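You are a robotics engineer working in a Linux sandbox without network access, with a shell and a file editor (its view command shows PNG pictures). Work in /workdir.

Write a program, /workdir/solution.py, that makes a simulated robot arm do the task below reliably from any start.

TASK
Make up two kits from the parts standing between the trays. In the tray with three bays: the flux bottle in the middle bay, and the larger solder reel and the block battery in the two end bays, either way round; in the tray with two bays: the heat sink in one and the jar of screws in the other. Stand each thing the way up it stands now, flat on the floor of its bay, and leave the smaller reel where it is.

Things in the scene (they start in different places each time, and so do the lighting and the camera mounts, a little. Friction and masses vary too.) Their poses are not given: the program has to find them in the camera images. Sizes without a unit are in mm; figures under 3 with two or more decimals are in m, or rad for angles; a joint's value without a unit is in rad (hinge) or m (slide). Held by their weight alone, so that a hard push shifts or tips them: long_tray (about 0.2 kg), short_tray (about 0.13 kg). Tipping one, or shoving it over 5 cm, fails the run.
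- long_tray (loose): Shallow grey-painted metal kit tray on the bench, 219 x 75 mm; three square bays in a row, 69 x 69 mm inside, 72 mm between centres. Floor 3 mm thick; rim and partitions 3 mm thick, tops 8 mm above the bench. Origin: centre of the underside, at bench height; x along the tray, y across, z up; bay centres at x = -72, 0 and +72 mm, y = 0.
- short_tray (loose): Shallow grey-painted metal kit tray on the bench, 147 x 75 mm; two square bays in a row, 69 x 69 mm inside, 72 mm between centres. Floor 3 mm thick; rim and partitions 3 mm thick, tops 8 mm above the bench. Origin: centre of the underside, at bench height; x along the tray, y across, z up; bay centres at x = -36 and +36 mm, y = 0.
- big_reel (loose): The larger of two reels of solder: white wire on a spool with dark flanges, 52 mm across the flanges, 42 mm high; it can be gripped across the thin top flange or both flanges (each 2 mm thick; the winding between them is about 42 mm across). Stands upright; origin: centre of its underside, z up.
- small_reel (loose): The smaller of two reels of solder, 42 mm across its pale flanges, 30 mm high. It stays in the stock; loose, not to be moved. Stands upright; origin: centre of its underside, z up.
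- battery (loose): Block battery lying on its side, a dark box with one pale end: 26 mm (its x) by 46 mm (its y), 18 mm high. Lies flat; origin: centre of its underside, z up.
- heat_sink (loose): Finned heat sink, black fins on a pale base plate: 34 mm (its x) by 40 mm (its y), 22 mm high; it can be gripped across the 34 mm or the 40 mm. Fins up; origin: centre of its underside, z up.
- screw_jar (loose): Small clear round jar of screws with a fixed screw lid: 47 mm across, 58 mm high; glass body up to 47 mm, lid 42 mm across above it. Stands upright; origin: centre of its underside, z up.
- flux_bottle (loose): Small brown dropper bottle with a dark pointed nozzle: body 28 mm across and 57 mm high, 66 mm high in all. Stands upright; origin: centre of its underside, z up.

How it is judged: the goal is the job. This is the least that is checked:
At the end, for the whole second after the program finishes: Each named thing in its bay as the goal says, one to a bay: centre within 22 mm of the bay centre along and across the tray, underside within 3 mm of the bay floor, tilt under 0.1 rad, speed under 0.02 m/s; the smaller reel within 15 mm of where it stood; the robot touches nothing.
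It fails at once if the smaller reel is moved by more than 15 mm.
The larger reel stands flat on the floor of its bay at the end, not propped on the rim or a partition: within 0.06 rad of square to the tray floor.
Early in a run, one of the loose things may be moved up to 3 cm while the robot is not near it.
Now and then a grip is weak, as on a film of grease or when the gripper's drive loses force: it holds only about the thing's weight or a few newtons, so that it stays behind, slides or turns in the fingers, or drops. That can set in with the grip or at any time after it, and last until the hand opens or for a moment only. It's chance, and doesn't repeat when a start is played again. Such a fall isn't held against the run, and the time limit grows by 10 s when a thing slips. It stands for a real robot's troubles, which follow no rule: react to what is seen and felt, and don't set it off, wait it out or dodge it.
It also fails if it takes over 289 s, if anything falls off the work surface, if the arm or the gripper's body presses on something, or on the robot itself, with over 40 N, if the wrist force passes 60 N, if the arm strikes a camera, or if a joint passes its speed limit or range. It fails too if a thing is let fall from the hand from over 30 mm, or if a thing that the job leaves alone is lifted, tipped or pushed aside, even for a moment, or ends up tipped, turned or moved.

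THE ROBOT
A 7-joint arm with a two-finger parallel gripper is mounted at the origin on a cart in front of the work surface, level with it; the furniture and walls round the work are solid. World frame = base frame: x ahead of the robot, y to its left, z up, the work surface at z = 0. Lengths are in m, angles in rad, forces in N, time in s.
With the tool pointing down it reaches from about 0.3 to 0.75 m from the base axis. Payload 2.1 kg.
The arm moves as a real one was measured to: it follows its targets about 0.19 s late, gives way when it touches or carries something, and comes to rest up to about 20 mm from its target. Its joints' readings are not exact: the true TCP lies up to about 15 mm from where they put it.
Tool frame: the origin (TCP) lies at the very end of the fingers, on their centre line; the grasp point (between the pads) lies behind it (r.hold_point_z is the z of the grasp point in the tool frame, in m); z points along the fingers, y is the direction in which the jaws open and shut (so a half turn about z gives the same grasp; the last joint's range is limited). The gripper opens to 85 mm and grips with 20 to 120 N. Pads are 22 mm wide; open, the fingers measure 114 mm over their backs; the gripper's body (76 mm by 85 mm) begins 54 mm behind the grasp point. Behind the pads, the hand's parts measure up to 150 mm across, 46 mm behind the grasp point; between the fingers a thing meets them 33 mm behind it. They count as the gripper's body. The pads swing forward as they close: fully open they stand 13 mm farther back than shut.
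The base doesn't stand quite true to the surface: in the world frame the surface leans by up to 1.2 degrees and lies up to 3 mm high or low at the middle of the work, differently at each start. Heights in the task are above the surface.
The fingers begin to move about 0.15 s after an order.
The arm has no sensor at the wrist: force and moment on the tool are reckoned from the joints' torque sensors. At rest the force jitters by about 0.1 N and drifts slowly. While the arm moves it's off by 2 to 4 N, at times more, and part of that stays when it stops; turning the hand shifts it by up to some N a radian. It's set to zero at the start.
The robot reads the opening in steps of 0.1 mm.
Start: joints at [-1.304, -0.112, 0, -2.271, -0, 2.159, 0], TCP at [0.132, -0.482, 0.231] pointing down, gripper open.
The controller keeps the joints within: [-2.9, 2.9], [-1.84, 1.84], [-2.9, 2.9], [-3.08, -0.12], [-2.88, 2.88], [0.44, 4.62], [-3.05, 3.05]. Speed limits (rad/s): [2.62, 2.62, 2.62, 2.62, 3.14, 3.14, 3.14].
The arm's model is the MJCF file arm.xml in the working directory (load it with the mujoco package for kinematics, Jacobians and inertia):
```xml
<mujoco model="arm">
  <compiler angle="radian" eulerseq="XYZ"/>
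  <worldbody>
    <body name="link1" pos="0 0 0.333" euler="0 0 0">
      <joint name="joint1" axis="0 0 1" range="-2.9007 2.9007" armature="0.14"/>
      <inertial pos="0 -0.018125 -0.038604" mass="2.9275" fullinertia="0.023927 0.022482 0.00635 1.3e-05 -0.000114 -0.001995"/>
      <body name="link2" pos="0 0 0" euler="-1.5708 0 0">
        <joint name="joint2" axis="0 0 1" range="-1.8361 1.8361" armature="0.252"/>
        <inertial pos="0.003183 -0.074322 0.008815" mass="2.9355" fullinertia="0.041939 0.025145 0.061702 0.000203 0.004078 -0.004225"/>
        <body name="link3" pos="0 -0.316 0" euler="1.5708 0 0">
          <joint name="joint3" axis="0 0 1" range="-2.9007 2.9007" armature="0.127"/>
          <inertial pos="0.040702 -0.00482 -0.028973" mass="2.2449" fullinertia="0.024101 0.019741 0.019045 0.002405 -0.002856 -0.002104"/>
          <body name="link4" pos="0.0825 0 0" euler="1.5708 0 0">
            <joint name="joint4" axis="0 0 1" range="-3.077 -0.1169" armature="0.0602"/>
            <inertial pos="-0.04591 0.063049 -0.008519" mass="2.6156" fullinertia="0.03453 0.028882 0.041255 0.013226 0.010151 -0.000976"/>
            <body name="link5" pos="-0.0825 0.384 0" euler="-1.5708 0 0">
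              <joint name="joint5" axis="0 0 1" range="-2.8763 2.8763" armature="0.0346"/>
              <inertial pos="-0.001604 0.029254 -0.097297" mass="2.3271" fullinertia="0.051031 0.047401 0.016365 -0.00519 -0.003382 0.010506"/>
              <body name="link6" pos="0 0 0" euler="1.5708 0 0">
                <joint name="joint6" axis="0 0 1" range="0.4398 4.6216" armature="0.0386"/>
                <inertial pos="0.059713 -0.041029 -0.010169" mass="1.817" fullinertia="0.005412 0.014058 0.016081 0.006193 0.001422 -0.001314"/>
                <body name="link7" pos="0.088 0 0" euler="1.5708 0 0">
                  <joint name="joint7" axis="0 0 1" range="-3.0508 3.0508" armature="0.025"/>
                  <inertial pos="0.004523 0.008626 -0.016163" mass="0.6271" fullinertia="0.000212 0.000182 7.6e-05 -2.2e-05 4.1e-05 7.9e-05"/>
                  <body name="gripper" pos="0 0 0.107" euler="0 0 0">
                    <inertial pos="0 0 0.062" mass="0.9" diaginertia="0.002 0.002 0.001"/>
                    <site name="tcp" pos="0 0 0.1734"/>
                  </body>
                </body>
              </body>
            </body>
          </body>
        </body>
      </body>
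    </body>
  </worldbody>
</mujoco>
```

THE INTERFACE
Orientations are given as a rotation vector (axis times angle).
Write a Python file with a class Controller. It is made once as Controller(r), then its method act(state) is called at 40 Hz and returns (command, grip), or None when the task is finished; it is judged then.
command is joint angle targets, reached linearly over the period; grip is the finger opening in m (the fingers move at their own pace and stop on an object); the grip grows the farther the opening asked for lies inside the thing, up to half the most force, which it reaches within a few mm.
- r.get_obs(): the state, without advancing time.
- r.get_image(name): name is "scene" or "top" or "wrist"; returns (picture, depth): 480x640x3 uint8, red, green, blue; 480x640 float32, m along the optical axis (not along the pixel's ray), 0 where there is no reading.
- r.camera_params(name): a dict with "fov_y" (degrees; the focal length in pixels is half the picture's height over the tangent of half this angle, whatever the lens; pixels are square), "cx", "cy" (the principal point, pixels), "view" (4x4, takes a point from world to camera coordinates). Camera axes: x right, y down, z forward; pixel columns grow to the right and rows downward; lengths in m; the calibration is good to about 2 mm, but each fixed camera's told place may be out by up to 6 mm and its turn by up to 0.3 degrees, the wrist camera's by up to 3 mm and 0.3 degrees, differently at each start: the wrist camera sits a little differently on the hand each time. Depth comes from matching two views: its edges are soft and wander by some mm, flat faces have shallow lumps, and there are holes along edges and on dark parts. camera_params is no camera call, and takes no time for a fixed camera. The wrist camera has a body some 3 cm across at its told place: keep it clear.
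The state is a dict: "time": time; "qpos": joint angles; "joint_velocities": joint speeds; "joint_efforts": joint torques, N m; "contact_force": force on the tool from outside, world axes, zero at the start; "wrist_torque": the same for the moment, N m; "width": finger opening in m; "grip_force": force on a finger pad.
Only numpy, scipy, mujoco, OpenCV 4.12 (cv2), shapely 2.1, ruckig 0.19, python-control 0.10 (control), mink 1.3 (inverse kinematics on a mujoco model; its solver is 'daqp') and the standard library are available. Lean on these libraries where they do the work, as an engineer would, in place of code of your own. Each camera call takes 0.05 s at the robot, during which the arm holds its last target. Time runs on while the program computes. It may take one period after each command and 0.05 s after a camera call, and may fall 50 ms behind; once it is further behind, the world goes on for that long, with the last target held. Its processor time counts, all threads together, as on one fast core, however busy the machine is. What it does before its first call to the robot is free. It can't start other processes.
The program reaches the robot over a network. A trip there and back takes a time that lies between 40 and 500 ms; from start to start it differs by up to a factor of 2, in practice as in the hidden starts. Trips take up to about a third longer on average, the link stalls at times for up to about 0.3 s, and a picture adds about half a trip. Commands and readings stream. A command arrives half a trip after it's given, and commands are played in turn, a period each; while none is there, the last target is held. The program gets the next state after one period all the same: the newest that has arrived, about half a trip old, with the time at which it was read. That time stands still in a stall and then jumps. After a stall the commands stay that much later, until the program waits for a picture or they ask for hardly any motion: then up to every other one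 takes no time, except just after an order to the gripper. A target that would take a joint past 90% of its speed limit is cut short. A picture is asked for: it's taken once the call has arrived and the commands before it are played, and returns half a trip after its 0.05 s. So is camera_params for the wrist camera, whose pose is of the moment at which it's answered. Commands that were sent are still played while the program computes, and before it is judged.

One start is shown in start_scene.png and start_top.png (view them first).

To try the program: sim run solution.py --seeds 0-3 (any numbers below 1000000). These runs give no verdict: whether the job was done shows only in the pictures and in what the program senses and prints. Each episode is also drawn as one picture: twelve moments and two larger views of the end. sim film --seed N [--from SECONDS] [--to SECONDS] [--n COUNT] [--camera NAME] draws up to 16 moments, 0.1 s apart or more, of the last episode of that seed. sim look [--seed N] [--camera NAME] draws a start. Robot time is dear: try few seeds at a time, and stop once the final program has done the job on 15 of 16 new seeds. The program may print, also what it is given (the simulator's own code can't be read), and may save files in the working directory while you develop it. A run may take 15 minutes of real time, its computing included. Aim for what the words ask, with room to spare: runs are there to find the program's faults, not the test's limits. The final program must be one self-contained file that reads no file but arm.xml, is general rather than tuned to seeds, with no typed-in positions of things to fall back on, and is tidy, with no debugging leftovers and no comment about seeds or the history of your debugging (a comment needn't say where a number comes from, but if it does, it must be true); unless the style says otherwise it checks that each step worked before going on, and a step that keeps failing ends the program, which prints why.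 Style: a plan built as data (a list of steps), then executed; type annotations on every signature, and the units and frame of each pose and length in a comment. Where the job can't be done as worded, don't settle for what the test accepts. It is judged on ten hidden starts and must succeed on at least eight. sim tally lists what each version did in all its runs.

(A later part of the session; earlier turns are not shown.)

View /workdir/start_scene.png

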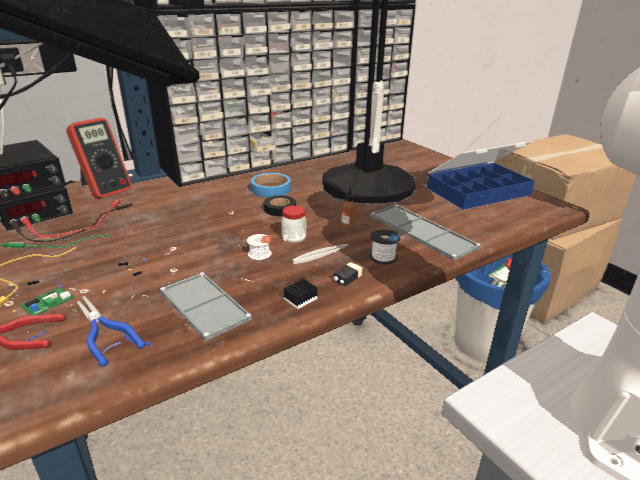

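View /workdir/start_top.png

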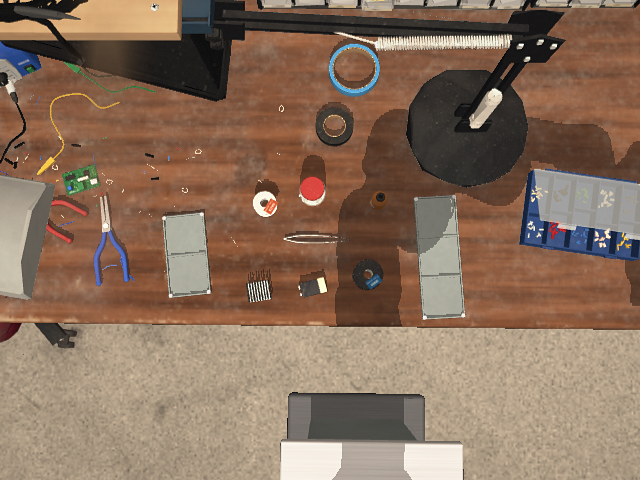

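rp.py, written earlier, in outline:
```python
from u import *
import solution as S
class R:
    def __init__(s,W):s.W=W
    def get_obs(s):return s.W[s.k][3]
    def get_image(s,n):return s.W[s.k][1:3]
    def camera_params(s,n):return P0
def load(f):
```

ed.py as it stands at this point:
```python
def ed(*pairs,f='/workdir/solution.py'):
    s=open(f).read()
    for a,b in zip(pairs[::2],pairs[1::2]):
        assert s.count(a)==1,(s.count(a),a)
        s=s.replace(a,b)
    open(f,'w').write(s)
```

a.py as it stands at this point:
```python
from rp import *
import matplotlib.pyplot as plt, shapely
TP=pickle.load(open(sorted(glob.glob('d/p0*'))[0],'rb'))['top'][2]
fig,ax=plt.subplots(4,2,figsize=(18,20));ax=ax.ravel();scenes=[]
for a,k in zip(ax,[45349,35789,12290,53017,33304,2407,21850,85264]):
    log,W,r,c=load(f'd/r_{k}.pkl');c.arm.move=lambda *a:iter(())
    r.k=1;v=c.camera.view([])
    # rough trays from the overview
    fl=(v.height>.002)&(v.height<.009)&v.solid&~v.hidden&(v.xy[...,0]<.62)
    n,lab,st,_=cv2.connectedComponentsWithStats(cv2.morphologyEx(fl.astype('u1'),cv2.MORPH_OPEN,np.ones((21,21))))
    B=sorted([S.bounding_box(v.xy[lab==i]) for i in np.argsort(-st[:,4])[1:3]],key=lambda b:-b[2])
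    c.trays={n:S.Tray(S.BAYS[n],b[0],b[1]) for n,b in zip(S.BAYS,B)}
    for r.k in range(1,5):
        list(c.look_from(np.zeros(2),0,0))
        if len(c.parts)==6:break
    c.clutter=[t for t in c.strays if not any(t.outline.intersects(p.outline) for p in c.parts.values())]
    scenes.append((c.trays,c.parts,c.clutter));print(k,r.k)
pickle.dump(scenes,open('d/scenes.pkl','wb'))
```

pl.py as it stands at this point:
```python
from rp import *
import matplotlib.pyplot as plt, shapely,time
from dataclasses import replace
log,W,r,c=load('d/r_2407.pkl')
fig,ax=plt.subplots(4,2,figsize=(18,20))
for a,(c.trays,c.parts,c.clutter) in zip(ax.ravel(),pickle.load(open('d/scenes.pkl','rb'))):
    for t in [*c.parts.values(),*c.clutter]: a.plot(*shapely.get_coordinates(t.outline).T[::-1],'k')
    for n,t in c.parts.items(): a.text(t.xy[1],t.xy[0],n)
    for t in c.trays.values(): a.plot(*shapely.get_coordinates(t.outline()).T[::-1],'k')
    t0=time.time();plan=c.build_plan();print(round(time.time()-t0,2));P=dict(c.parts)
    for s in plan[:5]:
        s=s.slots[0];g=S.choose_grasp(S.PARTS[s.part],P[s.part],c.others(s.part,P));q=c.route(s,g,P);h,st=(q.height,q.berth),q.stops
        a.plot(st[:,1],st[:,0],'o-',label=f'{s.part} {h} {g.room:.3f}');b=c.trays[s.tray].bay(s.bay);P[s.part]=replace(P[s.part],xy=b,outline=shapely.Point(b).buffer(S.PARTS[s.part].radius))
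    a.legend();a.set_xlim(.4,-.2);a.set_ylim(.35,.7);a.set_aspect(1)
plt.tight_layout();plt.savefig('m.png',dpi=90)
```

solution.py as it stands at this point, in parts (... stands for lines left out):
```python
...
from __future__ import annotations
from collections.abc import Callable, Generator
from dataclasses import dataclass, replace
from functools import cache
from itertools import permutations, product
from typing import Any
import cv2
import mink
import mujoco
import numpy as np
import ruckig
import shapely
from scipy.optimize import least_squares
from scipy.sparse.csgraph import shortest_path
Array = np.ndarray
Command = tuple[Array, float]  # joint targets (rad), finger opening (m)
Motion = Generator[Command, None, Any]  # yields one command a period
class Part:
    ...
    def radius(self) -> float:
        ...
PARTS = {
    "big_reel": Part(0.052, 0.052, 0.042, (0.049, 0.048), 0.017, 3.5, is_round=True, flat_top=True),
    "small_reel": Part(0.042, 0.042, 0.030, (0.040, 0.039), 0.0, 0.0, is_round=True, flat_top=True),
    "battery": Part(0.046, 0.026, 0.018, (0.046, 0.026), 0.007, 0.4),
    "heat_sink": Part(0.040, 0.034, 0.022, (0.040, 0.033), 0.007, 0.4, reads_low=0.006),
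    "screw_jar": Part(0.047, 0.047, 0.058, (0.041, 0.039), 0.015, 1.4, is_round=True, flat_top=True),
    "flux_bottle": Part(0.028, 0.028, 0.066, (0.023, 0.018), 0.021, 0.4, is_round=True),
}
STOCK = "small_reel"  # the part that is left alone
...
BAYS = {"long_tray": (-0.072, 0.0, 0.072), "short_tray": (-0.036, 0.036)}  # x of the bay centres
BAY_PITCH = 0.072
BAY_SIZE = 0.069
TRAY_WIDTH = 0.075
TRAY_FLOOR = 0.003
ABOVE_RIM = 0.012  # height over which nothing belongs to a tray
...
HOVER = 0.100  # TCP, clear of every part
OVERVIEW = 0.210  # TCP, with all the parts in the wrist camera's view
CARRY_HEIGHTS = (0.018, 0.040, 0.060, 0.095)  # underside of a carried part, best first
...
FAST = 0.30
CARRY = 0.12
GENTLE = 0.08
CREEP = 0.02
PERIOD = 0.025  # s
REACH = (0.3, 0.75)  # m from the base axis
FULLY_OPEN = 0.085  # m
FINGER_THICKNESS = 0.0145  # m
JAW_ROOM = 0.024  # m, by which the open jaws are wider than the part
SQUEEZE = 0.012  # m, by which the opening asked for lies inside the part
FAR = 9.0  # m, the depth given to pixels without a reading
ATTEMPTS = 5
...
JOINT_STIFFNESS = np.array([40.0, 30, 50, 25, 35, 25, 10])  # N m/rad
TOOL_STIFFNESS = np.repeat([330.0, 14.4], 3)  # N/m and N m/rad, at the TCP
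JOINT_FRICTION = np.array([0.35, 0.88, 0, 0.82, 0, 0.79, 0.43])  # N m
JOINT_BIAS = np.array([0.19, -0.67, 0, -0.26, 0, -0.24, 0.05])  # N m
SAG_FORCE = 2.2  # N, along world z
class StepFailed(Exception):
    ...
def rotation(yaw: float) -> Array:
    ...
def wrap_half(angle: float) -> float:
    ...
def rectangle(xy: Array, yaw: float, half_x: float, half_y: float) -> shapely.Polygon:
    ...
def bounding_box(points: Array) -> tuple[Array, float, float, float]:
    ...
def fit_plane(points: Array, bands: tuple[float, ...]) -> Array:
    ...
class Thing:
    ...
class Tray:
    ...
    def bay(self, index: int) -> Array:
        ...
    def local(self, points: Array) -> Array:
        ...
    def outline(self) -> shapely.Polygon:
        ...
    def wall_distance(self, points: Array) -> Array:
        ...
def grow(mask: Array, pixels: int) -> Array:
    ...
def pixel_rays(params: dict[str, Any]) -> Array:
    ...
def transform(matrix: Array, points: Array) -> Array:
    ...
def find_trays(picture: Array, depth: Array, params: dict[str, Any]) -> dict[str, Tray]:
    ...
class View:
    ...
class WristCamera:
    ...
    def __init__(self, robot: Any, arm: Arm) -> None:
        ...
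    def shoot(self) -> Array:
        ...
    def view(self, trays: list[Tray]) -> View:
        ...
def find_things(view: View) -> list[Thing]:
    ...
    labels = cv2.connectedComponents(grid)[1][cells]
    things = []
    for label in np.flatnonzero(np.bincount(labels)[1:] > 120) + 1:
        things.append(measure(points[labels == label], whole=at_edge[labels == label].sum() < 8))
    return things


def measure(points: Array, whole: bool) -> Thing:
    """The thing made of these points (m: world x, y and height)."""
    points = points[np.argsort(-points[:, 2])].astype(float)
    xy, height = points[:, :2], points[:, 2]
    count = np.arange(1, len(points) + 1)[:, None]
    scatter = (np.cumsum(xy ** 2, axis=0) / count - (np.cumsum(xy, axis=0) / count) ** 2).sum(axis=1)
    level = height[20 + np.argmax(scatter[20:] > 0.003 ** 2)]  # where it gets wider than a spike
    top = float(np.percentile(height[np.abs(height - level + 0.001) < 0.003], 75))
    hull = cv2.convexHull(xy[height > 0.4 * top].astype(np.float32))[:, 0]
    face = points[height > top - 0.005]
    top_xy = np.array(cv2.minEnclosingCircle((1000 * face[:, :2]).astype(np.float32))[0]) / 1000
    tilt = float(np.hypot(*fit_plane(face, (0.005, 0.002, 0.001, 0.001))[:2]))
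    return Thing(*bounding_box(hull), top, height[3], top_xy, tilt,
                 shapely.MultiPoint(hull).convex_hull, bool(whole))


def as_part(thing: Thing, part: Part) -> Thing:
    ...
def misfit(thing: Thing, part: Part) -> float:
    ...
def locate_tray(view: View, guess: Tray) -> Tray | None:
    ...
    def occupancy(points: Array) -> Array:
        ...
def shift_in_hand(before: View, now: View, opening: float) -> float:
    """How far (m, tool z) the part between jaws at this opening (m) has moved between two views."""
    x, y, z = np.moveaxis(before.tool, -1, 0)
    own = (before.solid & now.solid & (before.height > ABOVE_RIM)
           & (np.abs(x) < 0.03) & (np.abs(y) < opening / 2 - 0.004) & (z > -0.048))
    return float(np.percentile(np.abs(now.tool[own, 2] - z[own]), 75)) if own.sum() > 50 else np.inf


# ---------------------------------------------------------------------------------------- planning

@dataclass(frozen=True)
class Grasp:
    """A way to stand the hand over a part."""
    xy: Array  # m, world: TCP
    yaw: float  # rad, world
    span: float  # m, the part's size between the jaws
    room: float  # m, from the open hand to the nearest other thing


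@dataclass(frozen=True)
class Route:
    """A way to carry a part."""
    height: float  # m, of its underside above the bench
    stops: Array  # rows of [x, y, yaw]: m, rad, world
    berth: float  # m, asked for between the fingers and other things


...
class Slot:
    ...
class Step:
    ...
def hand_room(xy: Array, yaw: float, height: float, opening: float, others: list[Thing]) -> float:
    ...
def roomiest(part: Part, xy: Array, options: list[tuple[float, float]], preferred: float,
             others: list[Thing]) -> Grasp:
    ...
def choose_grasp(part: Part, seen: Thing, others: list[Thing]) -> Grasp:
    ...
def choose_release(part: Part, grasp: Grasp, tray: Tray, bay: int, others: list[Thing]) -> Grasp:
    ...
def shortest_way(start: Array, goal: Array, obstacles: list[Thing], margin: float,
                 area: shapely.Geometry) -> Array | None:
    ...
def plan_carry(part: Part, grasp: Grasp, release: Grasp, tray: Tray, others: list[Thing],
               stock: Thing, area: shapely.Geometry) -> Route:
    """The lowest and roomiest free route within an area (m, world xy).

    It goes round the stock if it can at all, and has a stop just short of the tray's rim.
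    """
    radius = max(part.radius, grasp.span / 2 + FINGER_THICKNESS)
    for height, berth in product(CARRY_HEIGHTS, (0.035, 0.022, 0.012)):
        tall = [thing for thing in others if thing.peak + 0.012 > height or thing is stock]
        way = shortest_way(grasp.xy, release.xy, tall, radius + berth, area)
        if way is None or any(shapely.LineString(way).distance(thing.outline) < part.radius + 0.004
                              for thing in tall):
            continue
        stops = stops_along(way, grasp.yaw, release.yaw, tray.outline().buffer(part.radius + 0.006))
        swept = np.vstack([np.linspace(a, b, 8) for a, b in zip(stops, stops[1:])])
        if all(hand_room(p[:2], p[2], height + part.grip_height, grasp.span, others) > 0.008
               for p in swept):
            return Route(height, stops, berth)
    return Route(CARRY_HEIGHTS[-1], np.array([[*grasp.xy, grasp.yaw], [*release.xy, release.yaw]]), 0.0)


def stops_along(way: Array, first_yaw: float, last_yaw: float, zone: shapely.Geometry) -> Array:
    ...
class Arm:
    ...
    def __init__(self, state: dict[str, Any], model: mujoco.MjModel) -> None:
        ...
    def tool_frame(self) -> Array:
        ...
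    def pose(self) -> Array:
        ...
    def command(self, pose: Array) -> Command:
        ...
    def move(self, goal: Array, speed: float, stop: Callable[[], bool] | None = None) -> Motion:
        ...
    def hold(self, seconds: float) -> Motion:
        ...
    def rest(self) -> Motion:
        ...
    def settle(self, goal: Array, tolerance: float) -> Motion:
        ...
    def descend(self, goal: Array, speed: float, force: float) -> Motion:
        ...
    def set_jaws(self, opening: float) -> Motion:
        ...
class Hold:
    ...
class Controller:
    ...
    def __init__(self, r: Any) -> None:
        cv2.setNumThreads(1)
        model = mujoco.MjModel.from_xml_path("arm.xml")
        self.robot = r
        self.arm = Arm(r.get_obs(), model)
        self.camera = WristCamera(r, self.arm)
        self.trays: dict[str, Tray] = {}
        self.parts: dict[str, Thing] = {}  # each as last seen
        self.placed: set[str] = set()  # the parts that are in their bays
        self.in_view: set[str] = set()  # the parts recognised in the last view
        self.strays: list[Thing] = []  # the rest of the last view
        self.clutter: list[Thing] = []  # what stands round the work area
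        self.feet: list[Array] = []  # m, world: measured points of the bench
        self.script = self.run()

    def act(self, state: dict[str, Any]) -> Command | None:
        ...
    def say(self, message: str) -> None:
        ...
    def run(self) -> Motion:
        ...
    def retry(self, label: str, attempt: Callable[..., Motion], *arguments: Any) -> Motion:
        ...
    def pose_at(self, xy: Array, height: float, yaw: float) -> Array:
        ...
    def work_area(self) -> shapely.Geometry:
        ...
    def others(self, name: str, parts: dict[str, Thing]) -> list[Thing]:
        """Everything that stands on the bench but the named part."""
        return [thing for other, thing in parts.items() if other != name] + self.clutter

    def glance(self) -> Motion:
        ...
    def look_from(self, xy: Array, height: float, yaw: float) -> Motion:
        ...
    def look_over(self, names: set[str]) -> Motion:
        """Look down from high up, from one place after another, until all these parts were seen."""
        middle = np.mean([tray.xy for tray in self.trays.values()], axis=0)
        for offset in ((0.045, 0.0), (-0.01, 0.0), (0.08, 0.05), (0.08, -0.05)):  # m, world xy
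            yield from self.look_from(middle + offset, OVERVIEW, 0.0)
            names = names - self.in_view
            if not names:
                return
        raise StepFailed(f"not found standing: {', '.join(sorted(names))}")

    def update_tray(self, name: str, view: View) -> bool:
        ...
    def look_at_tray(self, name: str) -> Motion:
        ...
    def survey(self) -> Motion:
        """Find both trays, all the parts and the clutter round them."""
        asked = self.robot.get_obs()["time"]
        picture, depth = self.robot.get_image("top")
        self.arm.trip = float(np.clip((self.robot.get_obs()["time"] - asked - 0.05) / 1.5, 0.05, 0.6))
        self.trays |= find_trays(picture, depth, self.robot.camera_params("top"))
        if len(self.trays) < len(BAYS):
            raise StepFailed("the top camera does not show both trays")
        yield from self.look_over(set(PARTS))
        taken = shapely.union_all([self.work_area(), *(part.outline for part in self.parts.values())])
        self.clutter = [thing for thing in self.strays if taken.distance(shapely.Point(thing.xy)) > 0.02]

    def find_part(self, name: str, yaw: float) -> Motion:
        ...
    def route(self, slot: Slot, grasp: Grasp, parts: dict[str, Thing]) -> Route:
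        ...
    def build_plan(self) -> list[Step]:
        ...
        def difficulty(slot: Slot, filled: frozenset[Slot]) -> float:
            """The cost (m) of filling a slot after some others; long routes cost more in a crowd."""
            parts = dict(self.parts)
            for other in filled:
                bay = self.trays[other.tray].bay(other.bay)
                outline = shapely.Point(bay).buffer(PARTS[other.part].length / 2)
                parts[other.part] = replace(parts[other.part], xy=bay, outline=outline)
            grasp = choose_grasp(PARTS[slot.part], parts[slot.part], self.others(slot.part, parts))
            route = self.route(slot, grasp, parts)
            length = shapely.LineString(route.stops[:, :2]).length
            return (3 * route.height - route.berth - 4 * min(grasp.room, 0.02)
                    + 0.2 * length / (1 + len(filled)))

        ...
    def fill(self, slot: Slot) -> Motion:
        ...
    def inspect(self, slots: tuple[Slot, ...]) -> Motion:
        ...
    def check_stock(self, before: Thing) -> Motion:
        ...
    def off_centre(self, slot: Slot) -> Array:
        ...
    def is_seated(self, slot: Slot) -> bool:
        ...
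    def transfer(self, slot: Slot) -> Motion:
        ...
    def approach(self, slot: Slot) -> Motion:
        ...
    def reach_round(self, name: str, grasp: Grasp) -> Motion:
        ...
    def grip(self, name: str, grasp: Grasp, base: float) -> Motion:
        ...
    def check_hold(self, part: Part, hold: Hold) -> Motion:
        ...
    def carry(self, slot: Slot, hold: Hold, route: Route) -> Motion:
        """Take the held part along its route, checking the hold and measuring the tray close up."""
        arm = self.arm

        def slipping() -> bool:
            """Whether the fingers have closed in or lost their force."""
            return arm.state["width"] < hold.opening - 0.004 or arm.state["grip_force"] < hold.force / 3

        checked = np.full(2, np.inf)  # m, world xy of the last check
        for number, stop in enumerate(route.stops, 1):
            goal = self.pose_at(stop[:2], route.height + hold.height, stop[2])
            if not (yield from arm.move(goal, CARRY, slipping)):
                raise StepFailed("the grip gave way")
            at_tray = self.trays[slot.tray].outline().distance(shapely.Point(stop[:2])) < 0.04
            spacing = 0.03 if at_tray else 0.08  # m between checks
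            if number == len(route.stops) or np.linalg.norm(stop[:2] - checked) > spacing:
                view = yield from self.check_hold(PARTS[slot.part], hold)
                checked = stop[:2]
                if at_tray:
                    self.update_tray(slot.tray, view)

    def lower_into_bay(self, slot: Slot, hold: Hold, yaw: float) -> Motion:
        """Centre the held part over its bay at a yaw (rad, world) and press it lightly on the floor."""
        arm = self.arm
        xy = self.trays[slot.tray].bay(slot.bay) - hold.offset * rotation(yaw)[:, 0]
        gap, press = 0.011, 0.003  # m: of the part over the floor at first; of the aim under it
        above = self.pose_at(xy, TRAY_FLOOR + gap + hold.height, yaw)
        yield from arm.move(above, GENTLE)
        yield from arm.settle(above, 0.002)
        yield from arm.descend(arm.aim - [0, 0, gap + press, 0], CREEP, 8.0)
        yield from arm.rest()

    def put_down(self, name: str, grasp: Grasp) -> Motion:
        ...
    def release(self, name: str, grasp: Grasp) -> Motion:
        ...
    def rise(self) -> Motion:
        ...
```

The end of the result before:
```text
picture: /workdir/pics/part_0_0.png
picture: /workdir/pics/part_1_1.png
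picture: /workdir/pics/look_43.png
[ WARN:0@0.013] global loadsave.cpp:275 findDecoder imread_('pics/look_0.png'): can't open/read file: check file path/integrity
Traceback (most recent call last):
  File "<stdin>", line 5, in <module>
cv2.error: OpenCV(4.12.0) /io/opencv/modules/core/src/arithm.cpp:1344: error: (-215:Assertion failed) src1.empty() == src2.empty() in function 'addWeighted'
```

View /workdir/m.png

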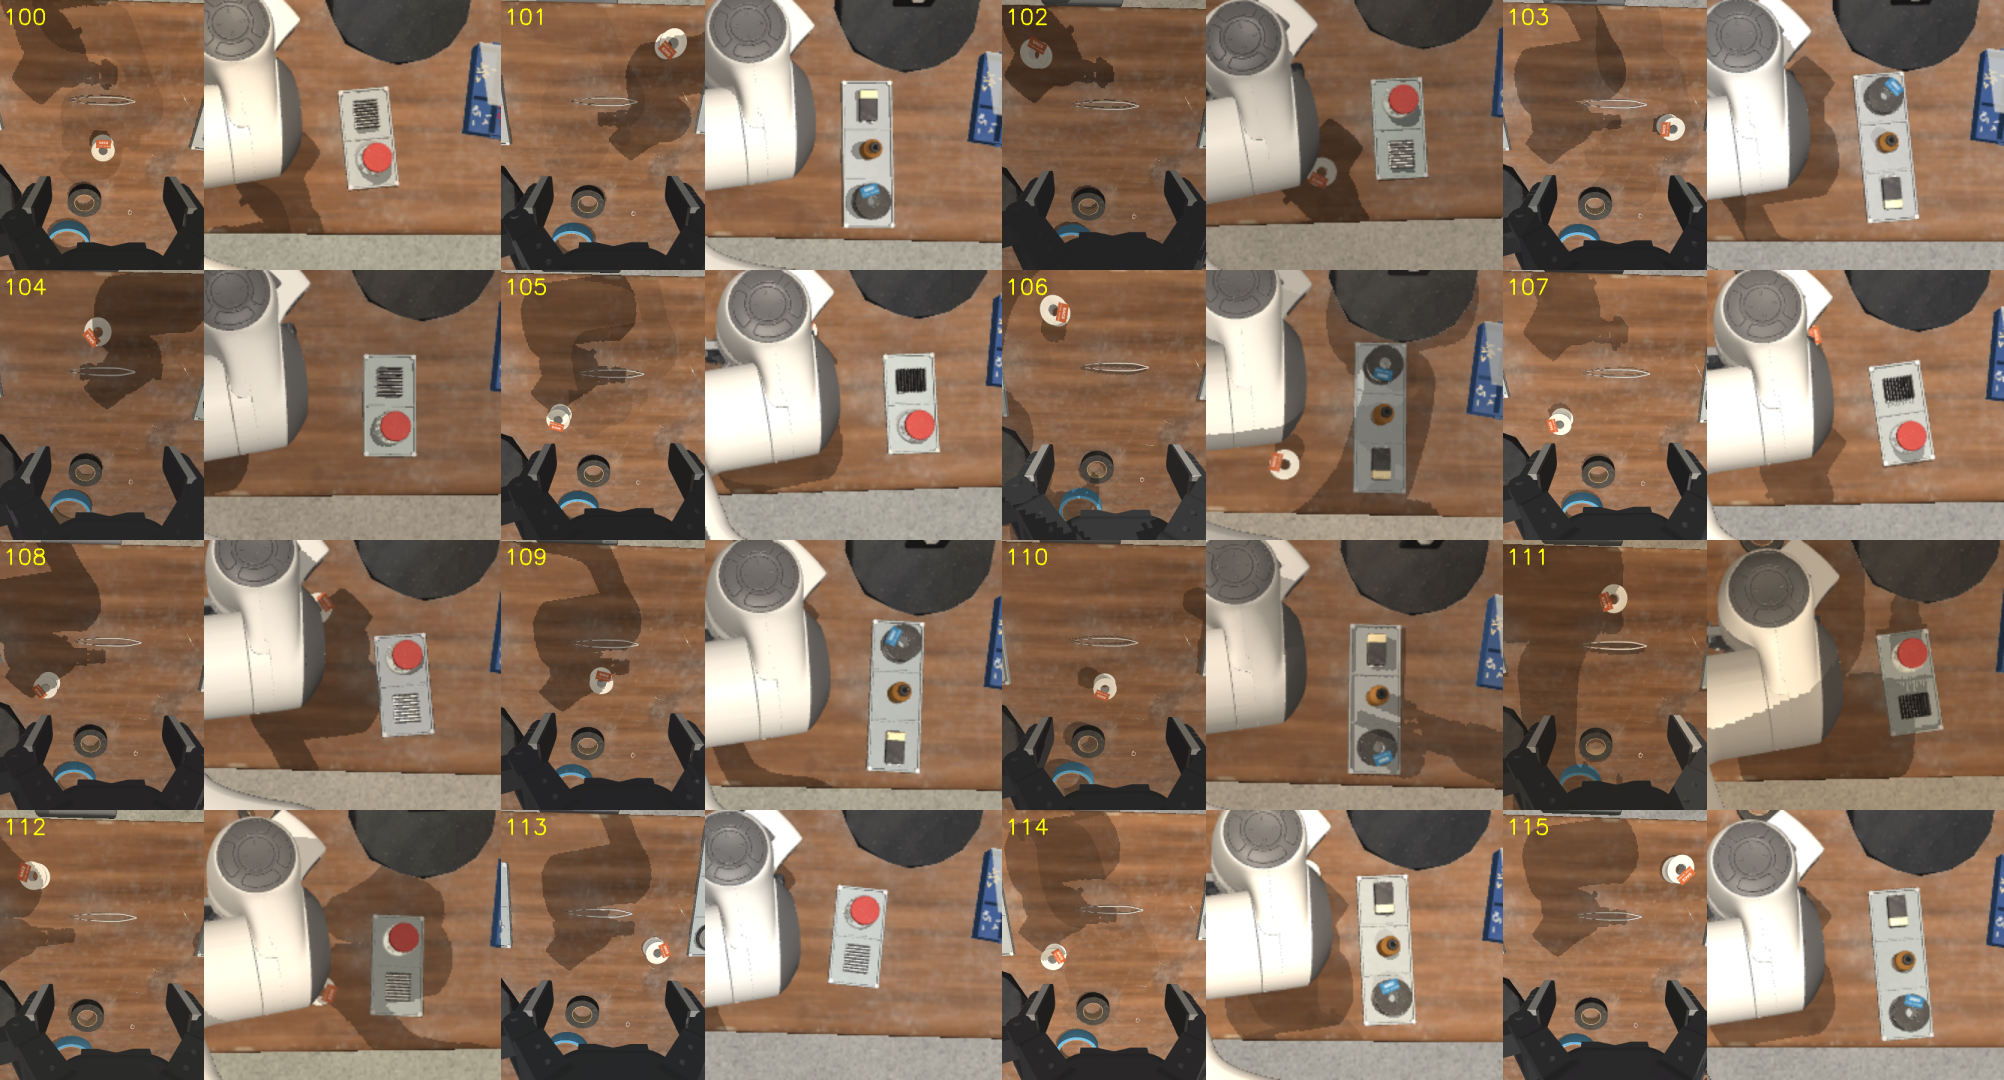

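```bash
cd /workdir; python - <<'E'
import cv2,numpy as np
R=[]
for s,l in ((0,43),(1,1)):
    a=cv2.imread(f'pics/look_{l}.png');b=cv2.resize(cv2.imread(f'pics/film_6_{s}.png')[675:,600:],(640,480))
    R.append(np.hstack([cv2.resize(x[150:340,140:490],None,fx=1.8,fy=1.8) for x in (a,b,cv2.addWeighted(a,.5,b,.5,0))]))
cv2.imwrite('m.png',np.vstack(R))
E
cat > a.py <<'E'
from rp import *
log,W,r,c=load('d/s_50933.pkl');show(W,r,c,[3,6,7,8,14,15,16,17,18,19,20,22],'m2.png')
E
python a.py | grep -E "^[0-9]|small_reel .*True"
```

View /workdir/m.png

```text
3 10.4167
    small_reel   1.4 [424.   -3.2  40.2  37.7  30.1  31.2] yaw 0.59 tilt 0.006 True
6 21.2583
7 22.875
8 25.1583
14 47.1917
15 48.7583
16 51.1083
17 53.1083
    small_reel   0.5 [424.1   0.8  39.5  38.9  30.2  31.2] yaw 0.80 tilt 0.004 True
18 55.0083
19 57.2417
20 66.2583
    small_reel   1.5 [422.7  -1.8  39.   37.8  30.1  31.1] yaw 0.92 tilt 0.002 True
22 70.9667
```

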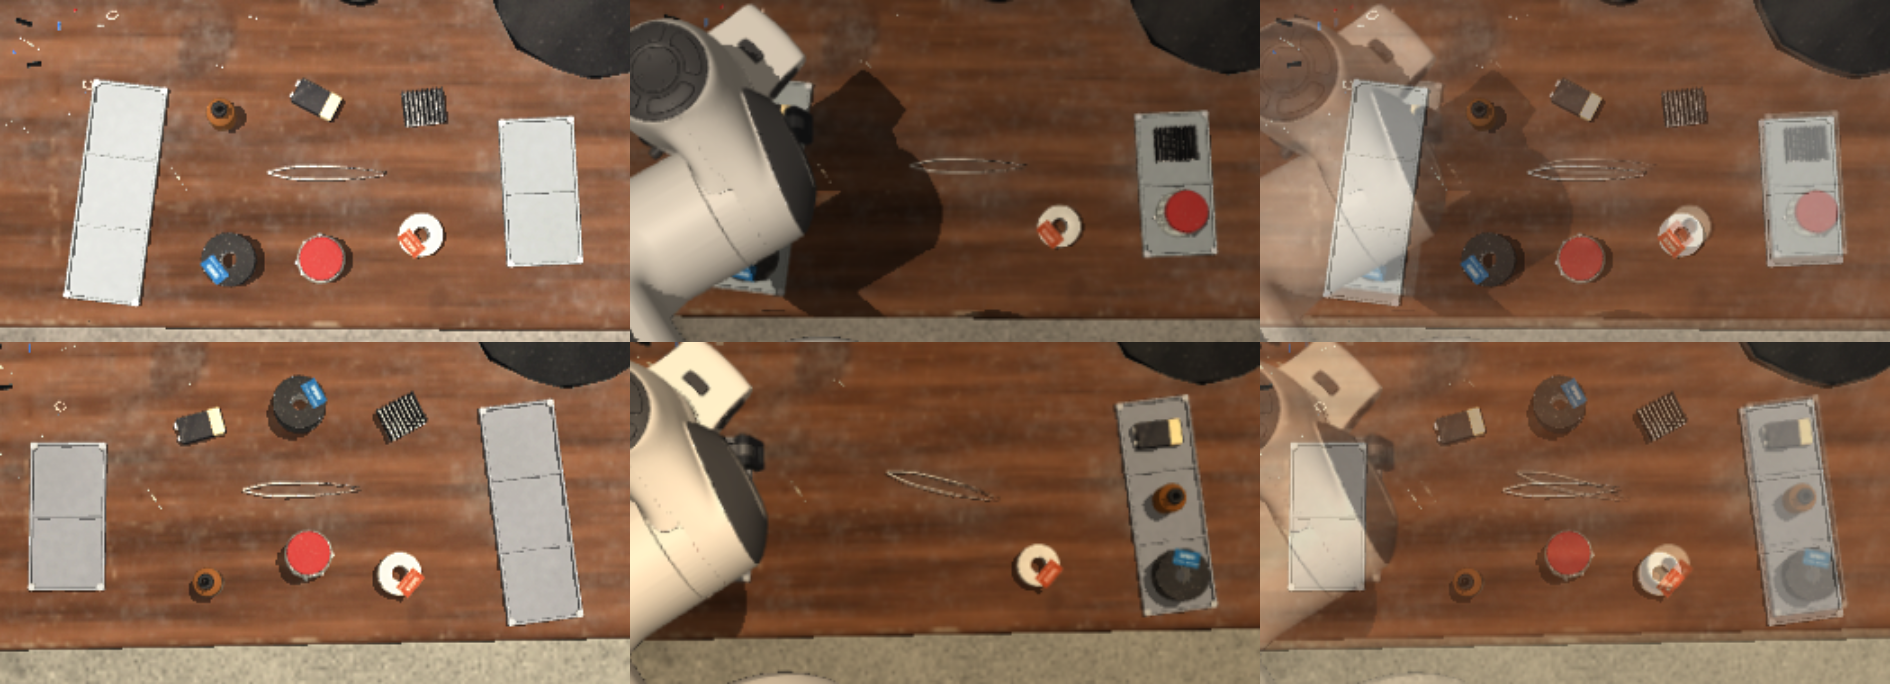

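```bash
cd /workdir; cat > a.py <<'E'
from rp import *
import matplotlib.pyplot as plt
fig,ax=plt.subplots(3,2,figsize=(20,15));ax=ax.ravel()
log,W,r,c=load('d/s_50933.pkl')
for r.k in [3,11,12,13,21,22]:
    v=c.camera.view([]);mk=(abs(v.xy-[.505,.1])<[.035,.08]).all(-1)&(v.height>.002)&(v.height<.012)&~v.hidden&~S.grow(v.height>.012,8)
    if mk.sum()>20:print(r.k,W[r.k][3]['time'],mk.sum(),S.bounding_box(v.xy[mk]),v.height[mk].max())
    if r.k in (3,13): ax[0 if r.k==3 else 1].imshow(v.height,vmin=-.001,vmax=.008,cmap='turbo')
for a,(f,t0,t1,h) in zip(ax[2:],[('s_50933',46,63,16.5),('r_85264',68,80,0),('r_33304',17,29,0),('r_21850',91,112,0)]):
    log=pickle.load(open(f'd/{f}.pkl','rb'))[0];L=[l for l in log if t0<l[2]['time']<t1];p=np.array([fk(l[2]['qpos'])[:3,3] for l in L])
    a.plot(p[:,1],(p[:,2]-p[0,2])*1e3,'.-');a.grid();a.set_title(f);a.set_ylim(0,30)
plt.tight_layout();plt.savefig('m.png',dpi=90)
E
python a.py
```

View /workdir/m.png

```text
3 10.4167 751 (array([0.5125, 0.0917]), np.float64(1.5669672337795806), 0.11433901977539063, 0.016901355743408203) 0.0068077862481221545
11 36.35 1230 (array([0.5143, 0.121 ]), np.float64(1.521868598089906), 0.06737900543212891, 0.020076988220214843) 0.009052488695242564
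12 38.9083 819 (array([0.5123, 0.0897]), np.float64(1.520123295469523), 0.11736962127685546, 0.017082534790039062) 0.007563925261373981
13 41.1583 1049 (array([0.4973, 0.0939]), np.float64(1.5407457496866606), 0.11443817138671875, 0.044315032958984375) 0.007858515362085223
21 68.825 794 (array([0.5106, 0.0948]), np.float64(1.3570554119209355), 0.1087963638305664, 0.020200862884521484) 0.006875605860587924
22 70.9667 1140 (array([0.5128, 0.0949]), np.float64(1.3463407159072198), 0.11888539123535156, 0.021673580169677735) 0.008580632013197247
```

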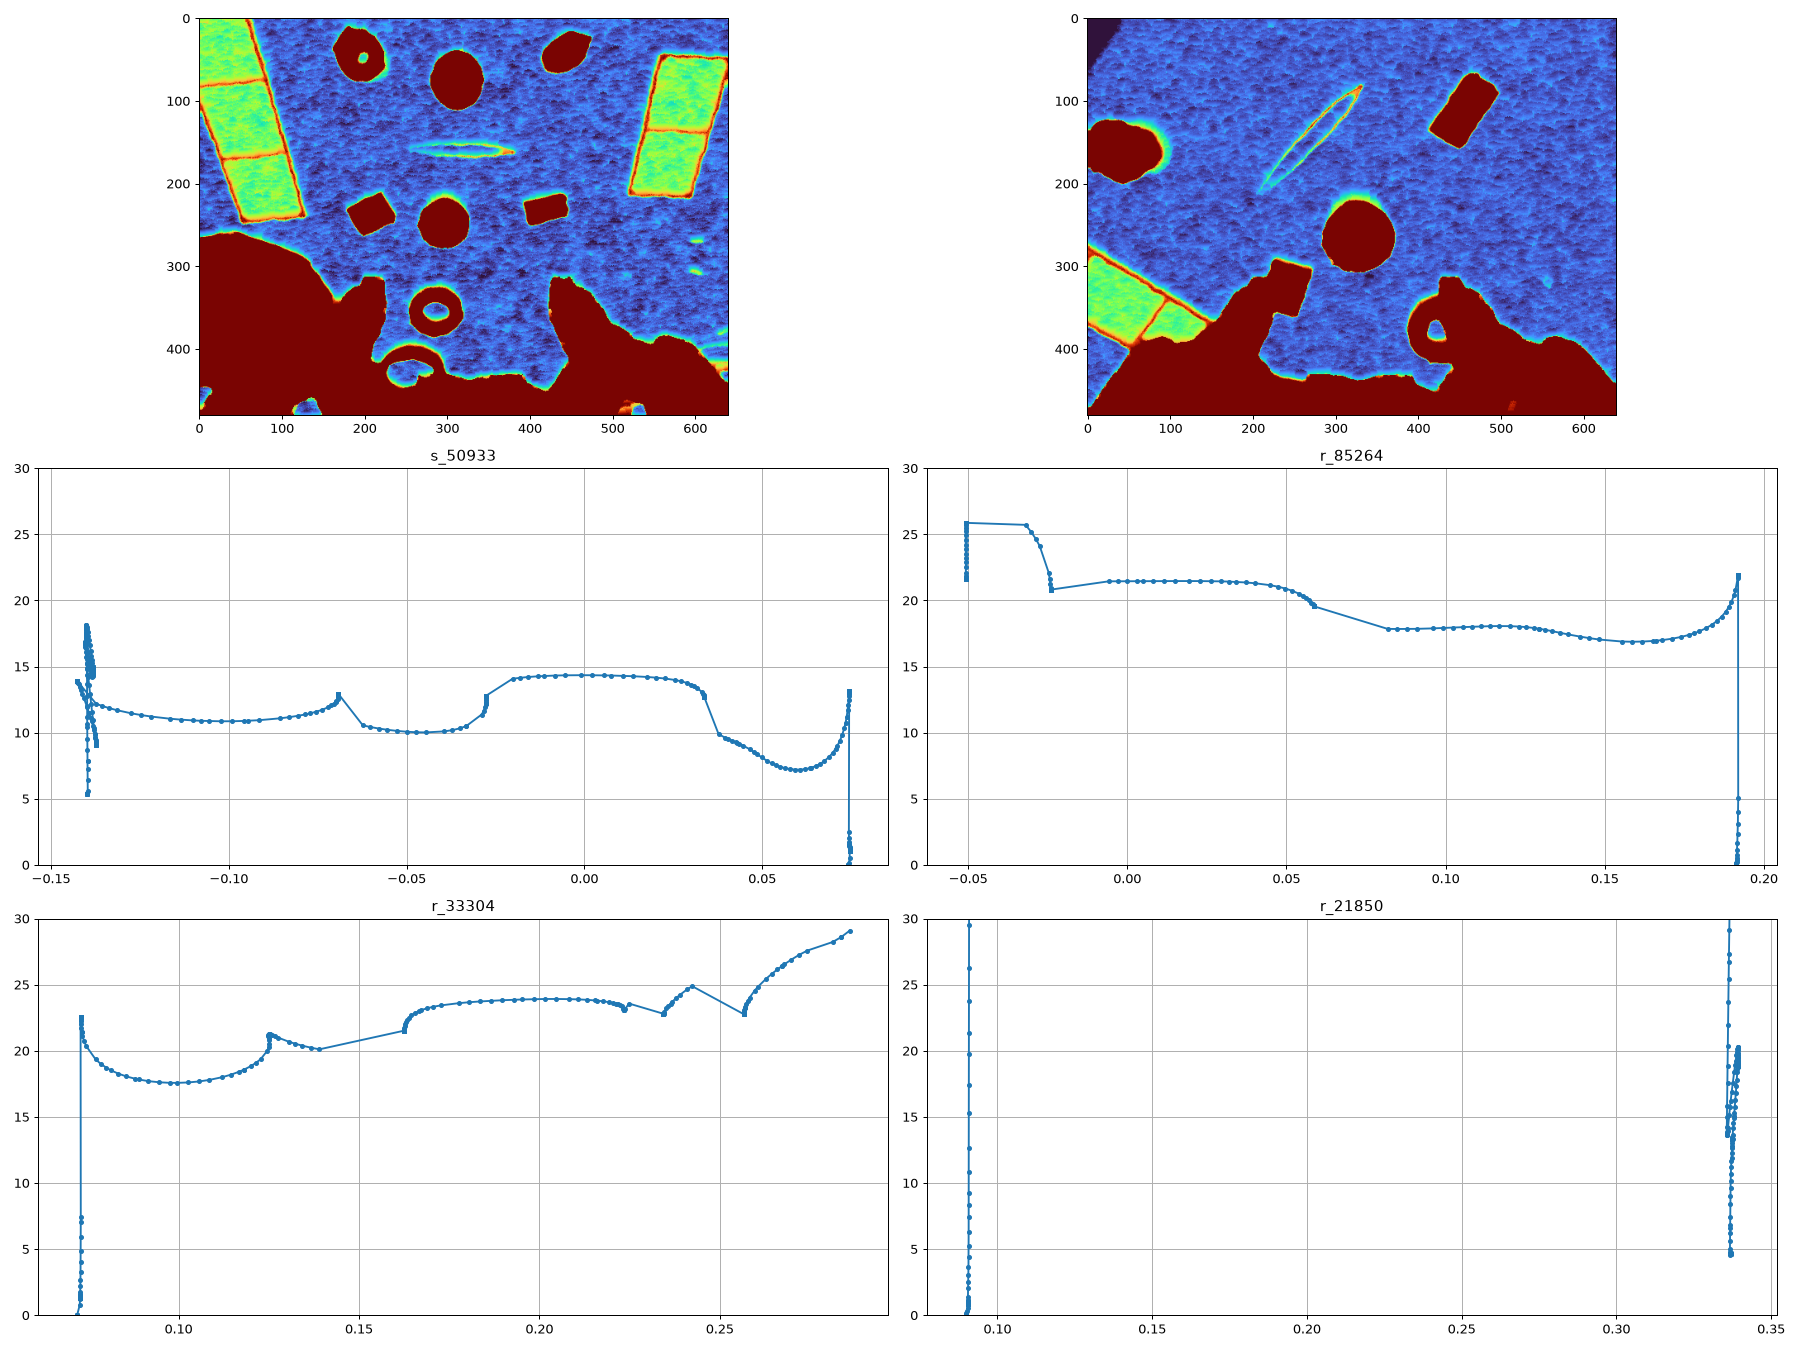

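```bash
cd /workdir; cp solution.py v6.py; python - <<'E'
from ed import ed
s=open('solution.py').read()
cut=lambda a,b:s[s.index(a):s.index(b)]
ed('def measure(','''def find_litter(view: View, area: shapely.Geometry, known: shapely.Geometry) -> list[Thing]:
    """Low things such as tools that lie in an area, apart from the known things (m, world xy)."""
    low = (view.solid & ~view.hidden & (view.height > 0.002)
           & ~grow(view.solid & (view.height > ABOVE_RIM), 12))
    low[low] = shapely.contains_xy(area.difference(known.buffer(0.008)), view.xy[low])
    labels = cv2.connectedComponents(grow(low, 4).astype(np.uint8))[1][low]
    points = np.column_stack([view.xy[low], view.height[low]])
    groups = [points[labels == label] for label in np.flatnonzero(np.bincount(labels) > 120)]
    things = [replace(measure(group, True), outline=shapely.multipoints(group[:, :2]).convex_hull)
              for group in groups]
    return [thing for thing in things if known.distance(shapely.Point(thing.xy)) > 0.012]


def measure(''',
'''    berth: float  # m, asked for between the fingers and other things
''','''    berth: float  # m, asked for between the fingers and other things
    over_litter: bool  # it passes above some low thing
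''',
cut('               stock: Thing, area','        way = shortest_way('),
'''               stock: Thing, area: shapely.Geometry) -> Route:
    """The lowest and roomiest free route within an area (m, world xy).

    It goes round low things rather than over them, goes round the stock if it can at all, and has
    a stop just short of the tray's rim.
    """
    radius = max(part.radius, grasp.span / 2 + FINGER_THICKNESS)
    # m: the height of the carry, and up to what height things may be passed over.
    levels = [(CARRY_HEIGHTS[0], 0.0)] + [(h, max(h - 0.012, 0.010)) for h in CARRY_HEIGHTS]
    for (height, passable), berth in product(levels, (0.035, 0.022, 0.012)):
        tall = [thing for thing in others if thing.peak > passable or thing is stock]
''',
'return Route(height, stops, berth)','return Route(height, stops, berth, passable > 0)',
'''    return Route(CARRY_HEIGHTS[-1], np.array([[*grasp.xy, grasp.yaw], [*release.xy, release.yaw]]), 0.0)''',
'''    straight = np.array([[*grasp.xy, grasp.yaw], [*release.xy, release.yaw]])
    return Route(CARRY_HEIGHTS[-1], straight, 0.0, True)''',
'    over_litter: bool  # it passes above some low thing','    passes_over: bool  # it may lead above other things',
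'''        self.feet: list''','''        self.litter: list[Thing] = []  # low things that lie among the parts
        self.feet: list''',
'+ self.clutter\n','+ self.clutter + self.litter\n',
'''until all these parts were seen."""''','''until all these parts were seen.

        Returns the last view.
        """''',
'''            yield from self.look_from(middle + offset''','''            view = yield from self.look_from(middle + offset''',
'''            if not names:
                return
''','''            if not names:
                return view
''',
cut('        yield from self.look_over(set(PARTS))','        self.clutter = [thing'),
'''        view = yield from self.look_over(set(PARTS))
        parts = shapely.union_all([part.outline for part in self.parts.values()])
        trays = shapely.union_all([tray.outline() for tray in self.trays.values()])
        self.litter = find_litter(view, self.work_area().difference(trays.buffer(0.05)), parts)
        taken = parts.union(self.work_area())
''',
'all the parts and the clutter round them.','all the parts, and what else lies among and round them.',
'''(3 * route.height - route.berth - 4 * min(grasp.room, 0.02)
                    + 0.2''','''(4 * route.height + 0.04 * route.passes_over - route.berth
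                    - 4 * min(grasp.room, 0.02) + 0.2''',
cut('        """Take the held part along its route','    def lower_into_bay'),
'''        """Take the held part along its route, checking the hold and measuring the tray close up.

        A part that slips is put down where the hand stops, so the hand never gives up above litter.
        """
        arm, part = self.arm, PARTS[slot.part]
        litter = shapely.union_all([thing.outline.buffer(part.radius + 0.015) for thing in self.litter])
        litter = litter.difference(shapely.Point(route.stops[0, :2]).buffer(0.008))

        def slipping() -> bool:
            """Whether the fingers have closed in or lost their force, with free bench below."""
            weak = arm.state["width"] < hold.opening - 0.004 or arm.state["grip_force"] < hold.force / 3
            return weak and not shapely.contains_xy(litter, *arm.aim[:2])

        checked = np.full(2, np.inf)  # m, world xy of the last check
        for number, stop in enumerate(route.stops, 1):
            goal = self.pose_at(stop[:2], route.height + hold.height, stop[2])
            if not (yield from arm.move(goal, CARRY, slipping)):
                raise StepFailed("the grip gave way")
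            at_tray = self.trays[slot.tray].outline().distance(shapely.Point(stop[:2])) < 0.04
            due = np.linalg.norm(stop[:2] - checked) > (0.03 if at_tray else 0.08)
            if number == len(route.stops) or (due and not shapely.contains_xy(litter, *stop[:2])):
                view = yield from self.check_hold(part, hold)
                checked = stop[:2]
                if at_tray:
                    self.update_tray(slot.tray, view)

''')
E
cat > a.py <<'E'
from rp import *
import shapely
scenes=[]
for k in [45349,35789,12290,53017,33304,2407,21850,85264]:
    log,W,r,c=load(f'd/r_{k}.pkl');c.arm.move=lambda *a:iter(())
    r.k=1;v=c.camera.view([])
    fl=(v.height>.002)&(v.height<.009)&v.solid&~v.hidden&(v.xy[...,0]<.62)
    n,lab,st,_=cv2.connectedComponentsWithStats(cv2.morphologyEx(fl.astype('u1'),cv2.MORPH_OPEN,np.ones((21,21))))
    B=sorted([S.bounding_box(v.xy[lab==i]) for i in np.argsort(-st[:,4])[1:3]],key=lambda b:-b[2])
    c.trays={n:S.Tray(S.BAYS[n],b[0],b[1]) for n,b in zip(S.BAYS,B)}
    for r.k in range(1,5):
        list(c.look_from(np.zeros(2),0,0))
        if len(c.parts)==6:break
    v=c.camera.view(list(c.trays.values()));P=shapely.union_all([p.outline for p in c.parts.values()]);T=shapely.union_all([t.outline() for t in c.trays.values()])
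    L=S.find_litter(v,c.work_area().difference(T.buffer(.05)),P)
    print(k,[(t.xy,round(t.length,3),round(t.peak,4)) for t in L], S.find_litter(v,shapely.Point(5,5).buffer(.1),P))
    scenes.append((c.trays,c.parts,[t for t in c.strays if P.union(c.work_area()).distance(shapely.Point(t.xy))>.02]+L))
pickle.dump(scenes,open('d/scenes.pkl','wb'))
print(shapely.contains_xy(shapely.union_all([]).difference(shapely.Point(0,0).buffer(1)),0.,0.))
E
python a.py && python pl.py
```

View /workdir/m.png

```text
45349 [(array([0.5131, 0.0906]), 0.115, np.float64(0.0065))] []
35789 [(array([0.5113, 0.0943]), 0.107, np.float64(0.006))] []
12290 [(array([0.5113, 0.0928]), 0.111, np.float64(0.0063))] []
53017 [(array([0.5096, 0.0915]), 0.115, np.float64(0.0067))] []
33304 [(array([0.5115, 0.0899]), 0.116, np.float64(0.0067))] []
2407 [(array([0.5116, 0.0915]), 0.117, np.float64(0.0065))] []
21850 [(array([0.5123, 0.0904]), 0.118, np.float64(0.0067))] []
85264 [(array([0.51  , 0.0917]), 0.114, np.float64(0.0062))] []
False
4.1
Traceback (most recent call last):
  File "/workdir/pl.py", line 12, in <module>
    s=s.slots[0];g=S.choose_grasp(S.PARTS[s.part],P[s.part],c.others(s.part,P));q=c.route(s,g,P);h,st=(q.height,q.berth),q.stops
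      ^^^^^^^
AttributeError: 'Step' object has no attribute 'slots'
```

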